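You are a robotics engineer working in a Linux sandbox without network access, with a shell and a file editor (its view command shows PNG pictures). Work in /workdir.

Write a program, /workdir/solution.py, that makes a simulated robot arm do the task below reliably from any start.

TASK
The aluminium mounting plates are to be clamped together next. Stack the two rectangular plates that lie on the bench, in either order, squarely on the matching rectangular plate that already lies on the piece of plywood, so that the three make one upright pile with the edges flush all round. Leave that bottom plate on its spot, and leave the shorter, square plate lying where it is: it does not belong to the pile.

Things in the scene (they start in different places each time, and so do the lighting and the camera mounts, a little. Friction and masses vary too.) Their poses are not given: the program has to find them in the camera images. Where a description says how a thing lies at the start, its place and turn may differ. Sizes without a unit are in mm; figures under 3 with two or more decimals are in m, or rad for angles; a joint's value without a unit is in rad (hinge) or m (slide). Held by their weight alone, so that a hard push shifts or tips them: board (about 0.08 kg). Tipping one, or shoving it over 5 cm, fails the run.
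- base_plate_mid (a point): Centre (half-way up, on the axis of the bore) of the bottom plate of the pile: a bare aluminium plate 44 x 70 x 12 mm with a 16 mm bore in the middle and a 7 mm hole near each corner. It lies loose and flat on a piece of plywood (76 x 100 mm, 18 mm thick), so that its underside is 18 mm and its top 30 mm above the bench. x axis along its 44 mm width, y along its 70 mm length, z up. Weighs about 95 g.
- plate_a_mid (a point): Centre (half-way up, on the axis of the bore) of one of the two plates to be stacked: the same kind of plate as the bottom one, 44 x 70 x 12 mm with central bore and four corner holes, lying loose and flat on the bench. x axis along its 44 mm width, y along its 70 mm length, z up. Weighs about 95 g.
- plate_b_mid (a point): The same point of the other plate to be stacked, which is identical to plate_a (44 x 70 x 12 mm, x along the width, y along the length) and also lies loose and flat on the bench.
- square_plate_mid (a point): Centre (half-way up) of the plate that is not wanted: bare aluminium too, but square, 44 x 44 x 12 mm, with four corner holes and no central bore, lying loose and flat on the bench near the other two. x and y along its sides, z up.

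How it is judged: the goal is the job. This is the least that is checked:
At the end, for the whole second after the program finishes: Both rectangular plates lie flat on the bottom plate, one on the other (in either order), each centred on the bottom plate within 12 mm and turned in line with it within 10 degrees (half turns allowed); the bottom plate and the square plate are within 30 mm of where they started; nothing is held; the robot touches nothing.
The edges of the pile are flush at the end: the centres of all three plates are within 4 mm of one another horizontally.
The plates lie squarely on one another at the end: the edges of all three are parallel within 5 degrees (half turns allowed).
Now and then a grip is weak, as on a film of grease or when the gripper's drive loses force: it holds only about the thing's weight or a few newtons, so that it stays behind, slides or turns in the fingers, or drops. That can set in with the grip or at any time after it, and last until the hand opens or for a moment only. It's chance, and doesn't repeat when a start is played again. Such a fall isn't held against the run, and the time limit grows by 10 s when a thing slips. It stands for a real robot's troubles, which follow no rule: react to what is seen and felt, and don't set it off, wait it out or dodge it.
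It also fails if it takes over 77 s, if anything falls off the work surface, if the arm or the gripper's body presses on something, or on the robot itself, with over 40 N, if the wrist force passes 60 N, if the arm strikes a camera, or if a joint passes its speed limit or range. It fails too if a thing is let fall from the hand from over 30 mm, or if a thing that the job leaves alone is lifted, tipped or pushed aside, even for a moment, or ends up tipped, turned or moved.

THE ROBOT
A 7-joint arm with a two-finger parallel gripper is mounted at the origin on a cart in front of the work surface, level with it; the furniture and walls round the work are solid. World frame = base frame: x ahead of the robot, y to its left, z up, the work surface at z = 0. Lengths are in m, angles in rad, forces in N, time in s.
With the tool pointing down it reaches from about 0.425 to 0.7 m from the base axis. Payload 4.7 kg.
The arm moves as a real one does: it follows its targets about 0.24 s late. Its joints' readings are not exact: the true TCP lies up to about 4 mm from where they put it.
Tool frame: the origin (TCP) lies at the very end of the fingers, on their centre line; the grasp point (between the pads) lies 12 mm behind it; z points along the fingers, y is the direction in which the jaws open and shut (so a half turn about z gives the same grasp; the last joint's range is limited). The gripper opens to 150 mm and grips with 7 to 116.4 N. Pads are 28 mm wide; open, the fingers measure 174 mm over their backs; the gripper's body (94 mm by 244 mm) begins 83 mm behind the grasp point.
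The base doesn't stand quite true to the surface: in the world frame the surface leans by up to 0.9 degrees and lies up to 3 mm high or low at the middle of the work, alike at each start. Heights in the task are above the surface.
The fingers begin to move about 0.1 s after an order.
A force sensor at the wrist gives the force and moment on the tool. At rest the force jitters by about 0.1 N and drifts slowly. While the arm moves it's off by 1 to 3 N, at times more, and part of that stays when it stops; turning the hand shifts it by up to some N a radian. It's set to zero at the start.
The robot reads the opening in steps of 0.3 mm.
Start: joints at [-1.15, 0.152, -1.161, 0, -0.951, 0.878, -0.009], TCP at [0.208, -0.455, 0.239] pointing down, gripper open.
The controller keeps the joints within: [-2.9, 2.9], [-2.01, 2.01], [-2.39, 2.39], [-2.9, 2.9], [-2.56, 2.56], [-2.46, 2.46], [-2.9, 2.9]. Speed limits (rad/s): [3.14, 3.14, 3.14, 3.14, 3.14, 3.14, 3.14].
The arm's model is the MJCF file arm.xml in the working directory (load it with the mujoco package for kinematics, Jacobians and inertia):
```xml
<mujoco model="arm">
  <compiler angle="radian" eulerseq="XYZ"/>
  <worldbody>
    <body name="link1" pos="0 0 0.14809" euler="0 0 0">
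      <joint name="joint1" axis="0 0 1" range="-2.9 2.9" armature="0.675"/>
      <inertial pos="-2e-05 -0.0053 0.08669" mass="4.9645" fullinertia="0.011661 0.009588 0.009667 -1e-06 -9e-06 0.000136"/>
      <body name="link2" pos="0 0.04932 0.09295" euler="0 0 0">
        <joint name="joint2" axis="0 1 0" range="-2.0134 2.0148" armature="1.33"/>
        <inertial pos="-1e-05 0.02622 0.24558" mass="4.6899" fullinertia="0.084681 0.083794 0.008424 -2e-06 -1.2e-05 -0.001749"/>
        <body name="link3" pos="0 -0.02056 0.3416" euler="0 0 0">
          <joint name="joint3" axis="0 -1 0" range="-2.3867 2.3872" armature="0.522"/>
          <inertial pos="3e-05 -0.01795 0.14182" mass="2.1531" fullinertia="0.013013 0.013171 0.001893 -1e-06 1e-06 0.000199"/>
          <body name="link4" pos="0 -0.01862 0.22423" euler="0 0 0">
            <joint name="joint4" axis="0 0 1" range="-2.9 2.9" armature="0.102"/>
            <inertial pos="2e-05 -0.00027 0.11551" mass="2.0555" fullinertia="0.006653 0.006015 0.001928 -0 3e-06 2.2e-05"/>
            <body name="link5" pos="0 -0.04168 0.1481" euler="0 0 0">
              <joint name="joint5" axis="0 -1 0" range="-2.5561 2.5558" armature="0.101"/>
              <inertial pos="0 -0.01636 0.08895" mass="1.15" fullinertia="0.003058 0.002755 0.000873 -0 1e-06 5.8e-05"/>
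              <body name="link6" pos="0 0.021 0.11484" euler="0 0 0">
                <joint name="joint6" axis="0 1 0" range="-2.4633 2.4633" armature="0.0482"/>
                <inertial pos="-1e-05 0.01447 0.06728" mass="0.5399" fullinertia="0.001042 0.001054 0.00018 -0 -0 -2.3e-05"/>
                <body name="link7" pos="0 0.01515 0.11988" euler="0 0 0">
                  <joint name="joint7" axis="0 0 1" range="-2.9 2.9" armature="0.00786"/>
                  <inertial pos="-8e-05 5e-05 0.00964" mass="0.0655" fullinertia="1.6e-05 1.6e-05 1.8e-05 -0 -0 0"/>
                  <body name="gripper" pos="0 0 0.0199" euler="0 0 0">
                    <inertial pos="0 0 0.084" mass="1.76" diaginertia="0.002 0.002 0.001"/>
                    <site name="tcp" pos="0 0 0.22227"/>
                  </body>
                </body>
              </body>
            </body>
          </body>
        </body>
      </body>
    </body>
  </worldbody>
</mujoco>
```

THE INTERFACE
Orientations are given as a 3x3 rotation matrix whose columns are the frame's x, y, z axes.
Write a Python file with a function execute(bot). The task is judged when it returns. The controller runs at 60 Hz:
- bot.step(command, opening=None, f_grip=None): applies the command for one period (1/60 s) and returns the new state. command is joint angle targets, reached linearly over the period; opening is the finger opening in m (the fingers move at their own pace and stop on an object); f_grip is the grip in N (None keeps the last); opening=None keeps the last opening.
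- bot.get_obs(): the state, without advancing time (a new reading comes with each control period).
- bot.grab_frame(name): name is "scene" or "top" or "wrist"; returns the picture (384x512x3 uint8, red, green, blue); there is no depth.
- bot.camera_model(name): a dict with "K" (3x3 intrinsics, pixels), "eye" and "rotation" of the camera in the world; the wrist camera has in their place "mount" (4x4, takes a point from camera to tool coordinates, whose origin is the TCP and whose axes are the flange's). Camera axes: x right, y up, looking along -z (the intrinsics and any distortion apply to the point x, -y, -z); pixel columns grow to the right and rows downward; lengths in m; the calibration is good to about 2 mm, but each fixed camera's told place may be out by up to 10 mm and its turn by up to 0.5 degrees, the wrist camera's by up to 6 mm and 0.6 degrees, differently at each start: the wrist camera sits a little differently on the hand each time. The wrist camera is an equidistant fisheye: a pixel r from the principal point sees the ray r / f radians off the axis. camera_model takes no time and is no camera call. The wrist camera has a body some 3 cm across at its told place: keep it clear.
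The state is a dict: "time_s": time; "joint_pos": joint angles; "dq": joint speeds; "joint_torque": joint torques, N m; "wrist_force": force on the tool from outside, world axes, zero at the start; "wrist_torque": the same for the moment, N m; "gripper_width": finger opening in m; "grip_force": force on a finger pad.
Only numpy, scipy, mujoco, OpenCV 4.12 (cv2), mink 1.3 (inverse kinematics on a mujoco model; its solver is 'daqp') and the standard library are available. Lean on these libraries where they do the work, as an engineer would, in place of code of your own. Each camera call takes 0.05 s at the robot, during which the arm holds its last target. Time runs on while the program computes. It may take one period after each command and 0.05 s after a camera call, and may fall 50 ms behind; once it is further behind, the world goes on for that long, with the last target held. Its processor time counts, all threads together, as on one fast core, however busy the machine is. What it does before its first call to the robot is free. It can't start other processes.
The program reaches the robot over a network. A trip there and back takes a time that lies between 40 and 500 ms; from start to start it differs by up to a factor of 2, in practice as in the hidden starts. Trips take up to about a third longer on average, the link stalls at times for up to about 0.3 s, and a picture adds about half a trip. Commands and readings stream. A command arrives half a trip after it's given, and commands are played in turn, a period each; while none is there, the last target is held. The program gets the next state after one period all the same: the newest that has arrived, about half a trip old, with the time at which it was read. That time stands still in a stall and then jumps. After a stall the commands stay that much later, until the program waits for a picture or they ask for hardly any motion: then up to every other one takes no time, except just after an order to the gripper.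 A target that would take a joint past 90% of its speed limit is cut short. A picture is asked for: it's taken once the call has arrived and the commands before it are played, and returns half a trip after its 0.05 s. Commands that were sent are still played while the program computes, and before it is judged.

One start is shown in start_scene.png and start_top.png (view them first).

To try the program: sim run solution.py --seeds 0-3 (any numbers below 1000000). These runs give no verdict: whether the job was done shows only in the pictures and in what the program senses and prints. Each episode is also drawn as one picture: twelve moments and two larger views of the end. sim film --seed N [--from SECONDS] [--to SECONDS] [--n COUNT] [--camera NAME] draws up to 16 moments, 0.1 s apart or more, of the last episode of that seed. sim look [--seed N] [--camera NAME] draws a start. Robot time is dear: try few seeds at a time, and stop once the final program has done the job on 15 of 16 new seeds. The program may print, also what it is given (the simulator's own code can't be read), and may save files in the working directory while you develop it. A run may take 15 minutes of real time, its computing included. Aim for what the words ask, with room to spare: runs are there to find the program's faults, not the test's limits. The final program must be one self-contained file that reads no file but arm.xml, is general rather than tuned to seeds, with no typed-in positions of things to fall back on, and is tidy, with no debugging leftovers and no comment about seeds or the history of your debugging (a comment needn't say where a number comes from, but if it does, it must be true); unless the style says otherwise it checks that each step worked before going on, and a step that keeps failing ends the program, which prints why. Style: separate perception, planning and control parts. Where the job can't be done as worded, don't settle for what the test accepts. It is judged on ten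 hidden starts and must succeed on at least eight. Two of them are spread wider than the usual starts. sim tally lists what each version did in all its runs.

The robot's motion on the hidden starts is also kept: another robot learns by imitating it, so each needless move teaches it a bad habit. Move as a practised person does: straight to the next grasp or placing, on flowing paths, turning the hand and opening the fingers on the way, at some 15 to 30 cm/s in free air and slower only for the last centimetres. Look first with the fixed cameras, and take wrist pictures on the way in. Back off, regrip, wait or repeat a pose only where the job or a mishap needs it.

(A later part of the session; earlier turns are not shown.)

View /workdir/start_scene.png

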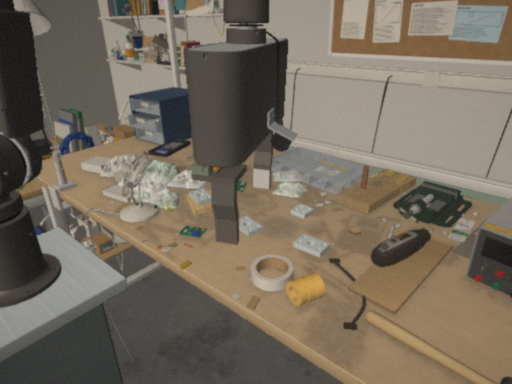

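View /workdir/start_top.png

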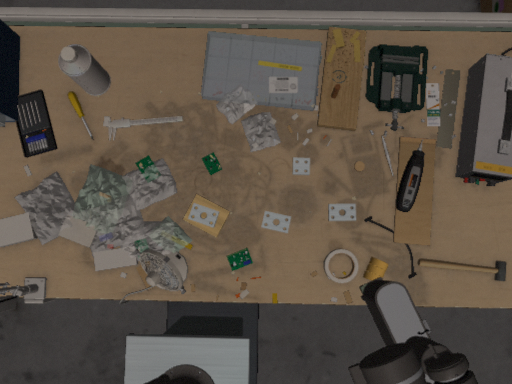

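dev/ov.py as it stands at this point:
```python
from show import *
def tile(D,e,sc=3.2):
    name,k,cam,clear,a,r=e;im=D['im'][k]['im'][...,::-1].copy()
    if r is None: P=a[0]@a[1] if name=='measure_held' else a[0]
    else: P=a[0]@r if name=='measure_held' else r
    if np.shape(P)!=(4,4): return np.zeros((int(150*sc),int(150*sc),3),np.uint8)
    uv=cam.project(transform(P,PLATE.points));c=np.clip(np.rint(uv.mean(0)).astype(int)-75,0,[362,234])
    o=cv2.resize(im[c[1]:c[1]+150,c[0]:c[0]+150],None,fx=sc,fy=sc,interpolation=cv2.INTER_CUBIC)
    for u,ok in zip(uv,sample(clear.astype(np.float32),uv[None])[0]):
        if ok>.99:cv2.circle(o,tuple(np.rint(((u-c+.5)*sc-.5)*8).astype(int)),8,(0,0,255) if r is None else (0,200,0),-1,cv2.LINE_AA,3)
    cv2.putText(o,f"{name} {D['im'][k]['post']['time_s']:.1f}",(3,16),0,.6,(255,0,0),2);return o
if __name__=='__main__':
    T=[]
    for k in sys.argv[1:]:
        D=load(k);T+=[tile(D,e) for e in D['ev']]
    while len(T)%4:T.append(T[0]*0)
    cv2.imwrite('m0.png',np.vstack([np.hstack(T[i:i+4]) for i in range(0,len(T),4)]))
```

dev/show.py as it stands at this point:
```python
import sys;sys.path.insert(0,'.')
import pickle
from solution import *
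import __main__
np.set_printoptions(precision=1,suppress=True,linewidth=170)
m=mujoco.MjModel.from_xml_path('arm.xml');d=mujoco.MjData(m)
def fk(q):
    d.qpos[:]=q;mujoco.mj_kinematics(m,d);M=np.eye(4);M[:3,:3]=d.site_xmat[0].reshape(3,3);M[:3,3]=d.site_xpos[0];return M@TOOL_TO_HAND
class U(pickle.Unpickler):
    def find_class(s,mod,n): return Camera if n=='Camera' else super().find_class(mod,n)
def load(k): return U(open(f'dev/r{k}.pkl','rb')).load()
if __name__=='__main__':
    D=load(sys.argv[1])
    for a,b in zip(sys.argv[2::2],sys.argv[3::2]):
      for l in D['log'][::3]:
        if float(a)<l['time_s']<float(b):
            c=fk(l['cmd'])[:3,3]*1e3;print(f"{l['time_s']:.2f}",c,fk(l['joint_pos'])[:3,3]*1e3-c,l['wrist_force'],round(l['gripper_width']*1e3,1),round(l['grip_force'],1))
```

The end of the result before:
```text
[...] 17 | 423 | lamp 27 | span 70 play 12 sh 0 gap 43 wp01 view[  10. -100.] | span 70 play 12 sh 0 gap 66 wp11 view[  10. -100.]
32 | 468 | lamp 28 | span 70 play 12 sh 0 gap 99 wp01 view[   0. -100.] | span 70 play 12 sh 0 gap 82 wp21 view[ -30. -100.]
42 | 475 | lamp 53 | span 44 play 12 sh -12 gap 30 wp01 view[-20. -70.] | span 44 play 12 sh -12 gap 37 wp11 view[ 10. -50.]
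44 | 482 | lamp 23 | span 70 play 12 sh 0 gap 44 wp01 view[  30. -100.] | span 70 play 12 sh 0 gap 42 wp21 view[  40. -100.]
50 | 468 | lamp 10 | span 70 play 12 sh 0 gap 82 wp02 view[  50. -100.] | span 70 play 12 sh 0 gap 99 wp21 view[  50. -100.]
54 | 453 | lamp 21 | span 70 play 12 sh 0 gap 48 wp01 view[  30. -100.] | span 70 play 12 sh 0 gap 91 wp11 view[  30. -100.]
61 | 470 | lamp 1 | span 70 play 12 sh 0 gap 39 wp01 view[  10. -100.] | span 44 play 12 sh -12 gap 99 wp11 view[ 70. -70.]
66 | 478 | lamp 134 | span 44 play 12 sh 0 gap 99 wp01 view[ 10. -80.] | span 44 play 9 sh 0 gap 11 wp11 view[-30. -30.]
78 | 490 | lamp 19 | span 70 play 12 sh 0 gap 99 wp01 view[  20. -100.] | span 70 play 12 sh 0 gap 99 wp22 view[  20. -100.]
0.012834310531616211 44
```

```bash
cd /workdir; cat solution.py dev/tail.py > devrun.py; sim run devrun.py --seeds 4-5; sim run devrun.py --seeds 61
```

```text
seed 4: ran (20.4 s, 0.3 s of it while the program computed)
  peaks (forces smoothed over 0.04 s; joint_speed as a share of its limit): {'wrist_N': 9.22, 'joint_speed': 0.57}
  printed:
       mount [-77.4  21.2 208.2] [ -78.8  -22.2 -202.4] [297.3 256.3 189.5]
       2.5 measure_plate [ 573.7 -335.5   15.7] d=[10.4 -5.2  3.7] 0.6 186 186
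       3.8 land False [-0.7 -2.3  3.1]
       6.3 measure_held [-1.  -0.3  8.4] d=[ 0.1 -0.3 -0. ] 0.1 63 65
       6.3 measure_plate [473.5  44.7  32.5] d=[-3.7  2.8 -1.2] 0.3 97 97
       8.3 land True [ 0.4 -0.   0.7]
       8.6 measure_plate [474.3  44.7  44.4] d=[ 0.4  0.1 -0.1] 0.0 83 84
       10.3 measure_plate [ 489.5 -120.3   15.7] d=[-3.6  1.8  0. ] 0.5 90 90
       11.2 land False [-0.2 -0.4  1.8]
       13.1 measure_held [-0.4 -0.2  8.7] d=[-0.2 -0.2 -0.1] 0.3 63 65
       13.1 measure_plate [474.4  45.6  44.3] d=[ 0.1  0.9 -0.1] -0.1 103 105
       15.0 land True [0.7 0.3 1.3]
       15.3 measure_plate [474.4  45.2  56.5] d=[0.2 0.3 0.2] 0.2 81 84
       16.4 measure_plate [473.8  45.3  56.9] d=[-0.6  0.1  0.4] -0.2 149 149
    Stacked: centres within 1.3 mm, edges within 0.1 degrees.
       done at 16.4333
       TOPCHECK [1.2 1. ] -0.2 square [np.float64(0.3183644169811529)]
       id 3696
seed 5: ran (26.82 s, 0.53 s of it while the program computed)
  peaks (forces smoothed over 0.04 s; joint_speed as a share of its limit): {'wrist_N': 9.8, 'joint_speed': 0.22}
  printed:
       mount [-74.5  19.6 206.1] [ -78.8  -22.2 -202.4] [297.3 256.3 189.5]
       2.3 measure_plate [ 595.3 -332.3   15.1] d=[4.2 0.2 3.1] -0.1 164 164
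       3.8 land False [-0.8 -3.   3.4]
       6.4 measure_held [ 1.1 -0.4  7.7] d=[ 0.9 -0.4 -0.7] 0.0 41 59
       6.4 measure_plate [490.2  57.6  33. ] d=[-3.1  1.9 -0.1] -0.5 117 118
       8.5 land True [ 0.2  0.  -0.9]
       8.8 measure_plate [492.2  57.8  44.5] d=[ 1.7  0.2 -0.5] 0.1 65 78
       10.0 measure_plate [ 519.  -117.3   15.2] d=[-2.9  2.7  0. ] -0.4 181 186
       11.2 land False [-0.   0.   2.1]
       13.0 measure_held [-0.2 -0.4  8.8] d=[-0.3 -0.4  0.1] 0.2 35 58
       13.0 measure_plate [492.5  57.9  44.4] d=[ 0.2  0.2 -0.1] -0.0 119 121
       15.0 land True [0.2 0.  0.6]
       15.3 measure_plate [491.1  57.8  56.3] d=[ 0.7  0.2 -0.1] -0.1 74 78
       16.3 measure_plate [490.2  59.6  56.4] d=[-1.   1.7  0. ] -0.1 139 139
    16.3 s: the top plate is out of line
       find_fallen (array([489.8,  58.5,  55.2]), np.float64(0.3659370045960121))
       18.8 land False [-0.1  1.   1.7]
       20.1 measure_held [-0.2 -0.3  8.9] d=[-0.2 -0.3  0.1] 0.3 36 59
       20.1 measure_plate [490.7  58.5  44.1] d=[-1.7  0.6 -0.3] 0.4 79 81
       21.4 land True [ 0.1  0.2 -0.5]
       21.8 measure_plate [492.   58.1  56.2] d=[1.7 0.3 0.1] -0.5 75 78
       22.8 measure_plate [490.7  59.6  56.5] d=[-1.3  1.5  0.3] -0.0 161 161
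    Stacked: centres within 2.0 mm, edges within 1.1 degrees.
       done at 22.8083
       TOPCHECK [2.2 0.1] -1.0 square [np.float64(2.4195513710147587)]
       id 4554
seed 4 drawn, picture: /workdir/pics/film_9_4.png
seed 5 drawn, picture: /workdir/pics/film_9_5.png
2 run
seed 61: ran (22.43 s, 0.56 s of it while the program computed)
  peaks (forces smoothed over 0.04 s; joint_speed as a share of its limit): {'wrist_N': 13.35, 'joint_speed': 0.61}
  printed:
       mount [-81.1  24.  205.2] [ -78.8  -22.2 -202.4] [297.3 256.3 189.5]
       2.5 measure_plate [ 538.4 -282.8   14.6] d=[-1.4  6.   2.6] -0.1 186 186
       4.7 land False [ 0.1 -1.1  2.6]
       7.3 measure_held [ 0.6 -0.2  8.3] d=[ 0.8 -0.2 -0.3] -0.1 69 74
       7.3 measure_plate [433.5 -24.3  31.4] d=[-2.5  0.9 -1.2] -0.2 105 105
       8.6 land True [0.1 0.3 1.2]
       9.0 measure_plate [435.6 -24.5  43.4] d=[ 2.1 -0.4  0. ] -0.3 91 93
       10.4 measure_plate [ 616.8 -180.5   14.7] d=[-1.6  0.8  0.1] 0.5 159 186
       11.7 land False [ 0.9 -0.4  3.6]
       14.1 measure_held [-13.   -0.3   8. ] d=[-0.5 -0.3 -0.4] -0.2 85 85
       14.1 measure_plate [434.6 -23.1  45.4] d=[-1.   1.4  2. ] 0.3 180 186
       15.9 land True [0.4 0.2 0.5]
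       16.3 measure_plate [434.9 -24.4  57.2] d=[ 1.1 -0.2 -0.2] 0.0 100 104
       17.3 measure_plate [435.4 -22.1  58.8] d=[0.5 2.2 1.6] -0.0 162 170
    17.3 s: the top plate is out of line
       find_fallen (array([435. , -23.1,  58.5]), np.float64(0.24733937271940276))
       19.2 measure_plate [434.9 -24.9  58.4] d=[-0.1 -1.8 -0.2] -0.3 169 186
    Stacked: centres within 1.8 mm, edges within 0.2 degrees.
       done at 19.2
       TOPCHECK [1.1 1. ] -0.7 square [np.float64(0.02637142140670375)]
       id 6482
seed 61 drawn, picture: /workdir/pics/film_10_61.png
1 run
```

```bash
cd /workdir; cat > dev/t8.py <<'E'
from ov import *
T=[]
for k,idx in((4554,(1,2,3,5,6,7,8)),(6482,(1,2,3,7,8))):
  D=load(k)
  T+=[tile(D,D['ev'][i]) for i in idx]
cv2.imwrite('m0.png',np.vstack([np.hstack(T[i:i+4]) for i in range(0,len(T),4)]))
D=load(4554);cv2.imwrite('m1.png',np.hstack([D['im'][1]['im'],D['im'][-1]['im']])[...,::-1])
E
python dev/t8.py; python dev/show.py 4554 8.2 8.9 15.8 16.4; python dev/show.py 6482 8.4 9.1 16.8 17.4
```

View /workdir/m0.png

View /workdir/m1.png

```text
8.24 [491.3  57.1  35.7] [ 0.4 -0.   2.6] [ 0.4 -0.7  1.8] 69.7 45.0
8.29 [491.3  57.1  35.1] [ 0.4 -0.   2.8] [ 0.4 -0.7  1.9] 69.7 45.0
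8.34 [491.3  57.1  34.5] [ 0.3 -0.   2.9] [ 0.3 -0.7  1.9] 69.7 45.0
8.39 [491.3  57.1  33.9] [ 0.2 -0.   3. ] [ 0.4 -0.9  1.8] 69.7 45.0
8.44 [491.3  57.1  33.5] [0.1 0.  2.9] [ 0.3 -1.   4.3] 69.7 45.0
8.49 [491.3  57.1  36.4] [0.3 0.  0. ] [ 0.3 -1.   5.7] 69.7 45.0
8.54 [491.3  57.1  36.4] [ 0.6  0.1 -0.1] [-0.3 -0.4  9.1] 69.7 45.0
8.59 [491.3  57.1  36.4] [ 0.9  0.1 -0.1] [-0.2 -0.4  9.7] 69.7 45.0
8.64 [491.3  57.1  36.4] [ 1.   0.1 -0.2] [ 1.1 -1.   4. ] 71.3 0.0
8.81 [491.3  57.1  36.7] [ 1.6  0.1 -0.9] [ 1.  -0.8  2.7] 87.2 0.0
8.86 [491.3  57.1  38. ] [ 1.2  0.1 -2.3] [ 0.2 -0.8  2.4] 87.8 0.0
15.85 [498.1  89.8 106.5] [ -7.4 -31.1 -29.1] [ 0.8 -1.9  3.3] 88.1 0.0
15.90 [499.1  93.9 108.1] [ -6.1 -34.  -23.5] [-0.  -3.7  3.6] 88.1 0.0
15.95 [499.8  96.4 109. ] [ -4.8 -33.4 -18.2] [ 0.  -3.1  2.4] 88.1 0.0
16.00 [500.   97.2 109.3] [ -3.5 -26.2 -12.4] [ 0.6 -3.3  3.6] 88.1 0.0
16.05 [500.   97.3 109.3] [ -1.9 -18.3  -7.3] [ 0.9 -3.7  4.1] 88.1 0.0
16.10 [500.   97.3 109.3] [ -1.1 -10.6  -4. ] [0.9 0.9 4.9] 88.1 0.0
16.15 [500.   97.3 109.3] [-1.4 -3.7 -2.3] [0.5 1.  3.8] 88.1 0.0
16.32 [499.6  97.6 109.6] [-0.3 -2.  -0.8] [ 0.5 -1.4  2.9] 88.1 0.0
16.37 [498.5  98.8 110.6] [ 1.  -2.9 -1.6] [ 0.5 -0.9  3. ] 88.1 0.0
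8.41 [434.1 -24.5  34.7] [-0.2  0.3  6.2] [-0.2 -0.   1.7] 69.7 45.0
8.46 [434.1 -24.5  34.1] [-0.   0.3  5.4] [-0.2 -0.4  1.6] 69.7 45.0
8.51 [434.1 -24.5  33.5] [-0.   0.3  4.8] [-0.2 -0.1  1.7] 69.7 45.0
8.56 [434.1 -24.5  32.9] [-0.   0.3  4.4] [-0.2 -0.2  1.9] 69.7 45.0
8.61 [434.1 -24.5  32.3] [0.  0.3 4.1] [-0.4 -0.1  1.9] 69.7 45.0
8.66 [434.1 -24.5  36.2] [0.3 0.3 0.1] [-0.8 -0.3  6.8] 69.7 45.0
8.71 [434.1 -24.5  36.2] [ 0.7  0.2 -0. ] [-1.3 -0.1 12.1] 69.7 45.0
8.76 [434.1 -24.5  36.2] [ 1.   0.2 -0.1] [-1.4  0.1 14.1] 69.7 45.0
8.81 [434.1 -24.5  36.2] [ 1.   0.1 -0.1] [-1.6 -0.9 10.9] 70.1 9.9
8.86 [434.1 -24.5  36.2] [ 1.1  0.3 -1.2] [0.3 0.4 0.4] 75.8 0.0
9.05 [434.1 -24.5  37.1] [ 2.3  0.1 -1.6] [-0.  -0.1  3.6] 87.8 0.0
16.82 [435.2 -70.5 107.7] [  0.   32.4 -29.9] [-0.   1.9  3.8] 62.1 0.0
16.88 [435.2 -74.4 109.1] [  0.6  31.9 -24.4] [-0.7  0.1  4.3] 62.1 0.0
16.93 [435.2 -76.5 109.9] [  1.   28.3 -19.2] [-0.5 -1.1  4.7] 62.1 0.0
16.98 [435.2 -77.2 110.2] [  1.1  23.5 -14.5] [-0.3 -1.   4.7] 62.1 0.0
17.02 [435.2 -77.2 110.2] [  1.   17.9 -10.5] [-0.  -1.   3.6] 62.1 0.0
17.07 [435.2 -77.2 110.2] [ 0.7 12.5 -7.5] [-0.8 -0.7  3.9] 62.1 0.0
17.12 [435.2 -77.2 110.2] [ 0.3  7.3 -5.3] [-1.1 -1.1  3.7] 62.1 0.0
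17.18 [435.2 -77.2 110.2] [-0.3  2.3 -3.7] [-1.2 -1.1  3.2] 62.1 0.0
17.37 [435.  -77.6 110.6] [-0.2  0.3 -1.4] [-0.8 -3.3  2.2] 62.1 0.0
```

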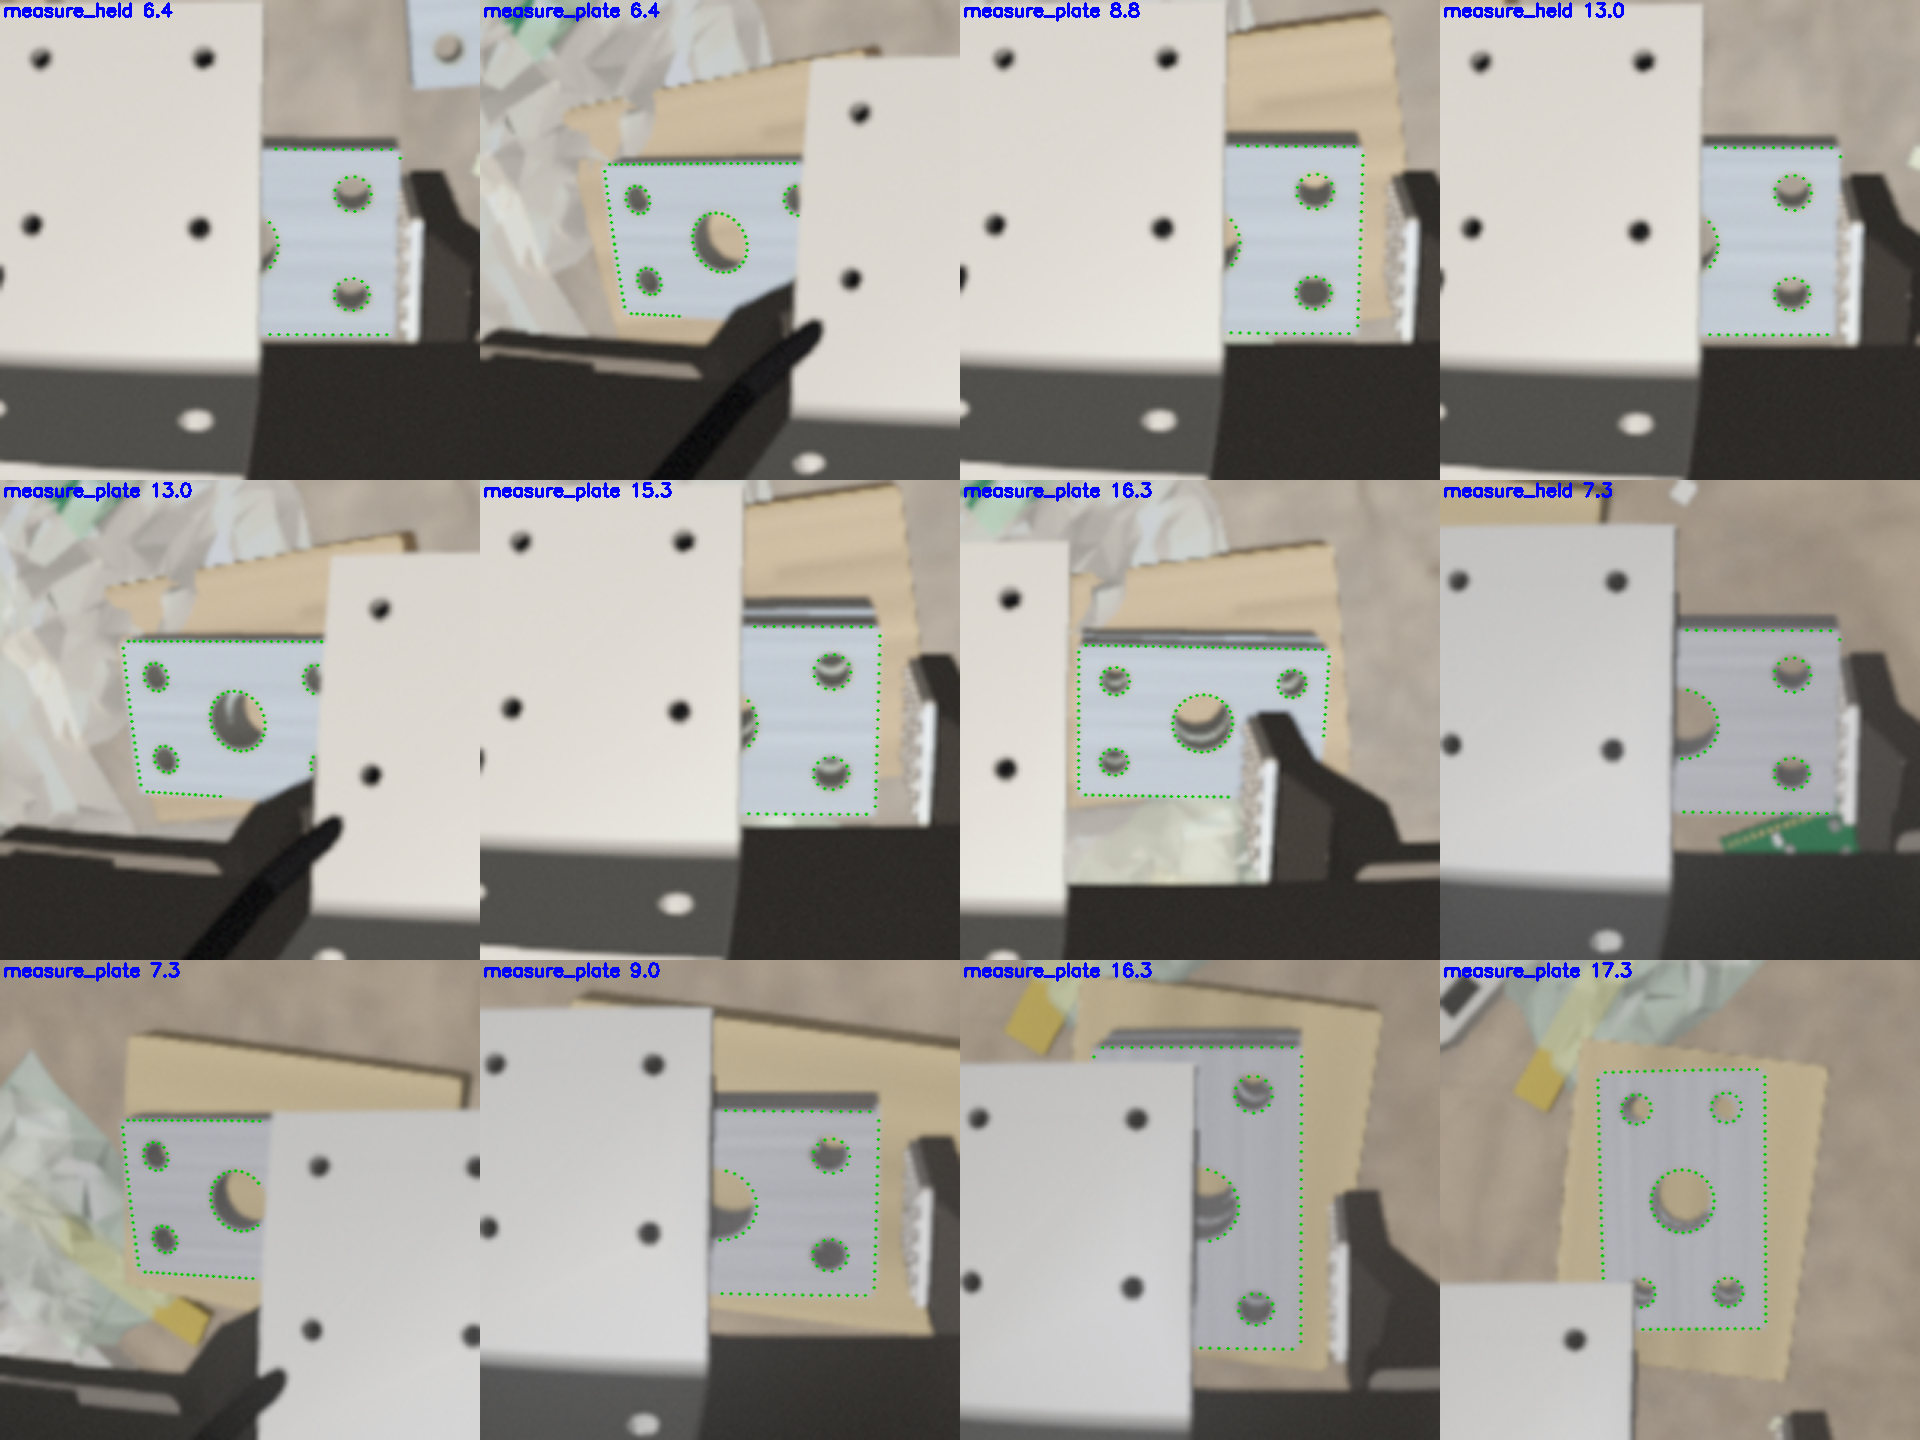

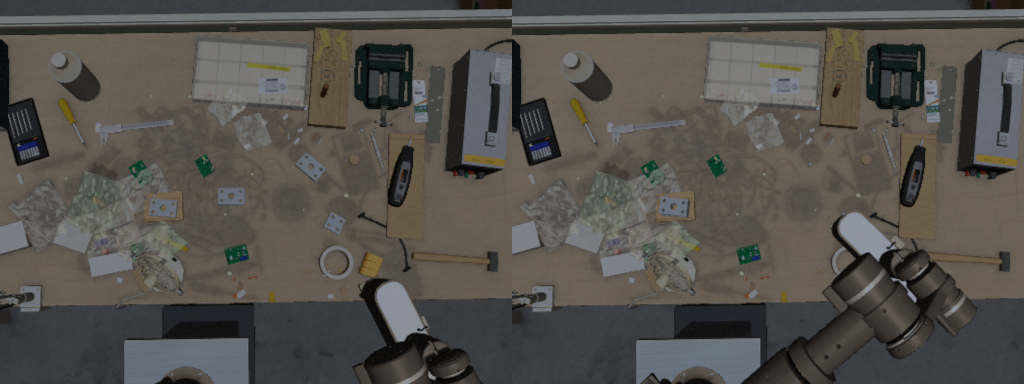

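```bash
cd /workdir; cat > dev/t9.py <<'E'
from ov import *
T=[]
for k,i in((4554,1),(4554,5),(6482,1),(3865,1)):
  D=load(k);name,j,cam,clear,a,r=D['ev'][i];im=D['im'][j]['im'];v=View(im,cam,clear.astype(np.float32))
  got=[];f=v._edges
  def e(p,n,s):
      o=f(p,n,s);got.append((p,n,o));return o
  v._edges=e
  ft=v.fit(PLATE,a[0]@a[1],[.003,.003,.001,.005,.005,.01]);print(k,(np.linalg.inv(a[0])@ft.pose)[:3,3]*1e3,ft.agreeing,ft.visible)
  p,n,(off,sharp,vis)=got[-1];c=np.array([215,172]);sc=7
  o=cv2.resize(im[c[1]:c[1]+115,c[0]:c[0]+68,2],None,fx=sc,fy=sc,interpolation=cv2.INTER_CUBIC);o=cv2.cvtColor(o,cv2.COLOR_GRAY2BGR)
  for u,nn,d,s_,vv in zip(p,n,off,sharp,vis):
      if vv:
          g=lambda x:tuple(np.rint((x-c+.5)*sc-.5).astype(int));cv2.circle(o,g(u),2,(0,200,0),-1);cv2.line(o,g(u),g(u+nn*d),(0,0,255) if s_ else (255,0,0),2)
  T.append(o)
cv2.imwrite('m0.png',np.hstack(T))
E
python dev/t9.py
```

View /workdir/m0.png

```text
4554 [ 1.1 -0.4  7.7] 45 59
4554 [-0.2 -0.4  8.8] 58 59
6482 [ 0.6 -0.2  8.3] 69 74
3865 [ 1.4 -0.8  7.9] 49 49
```

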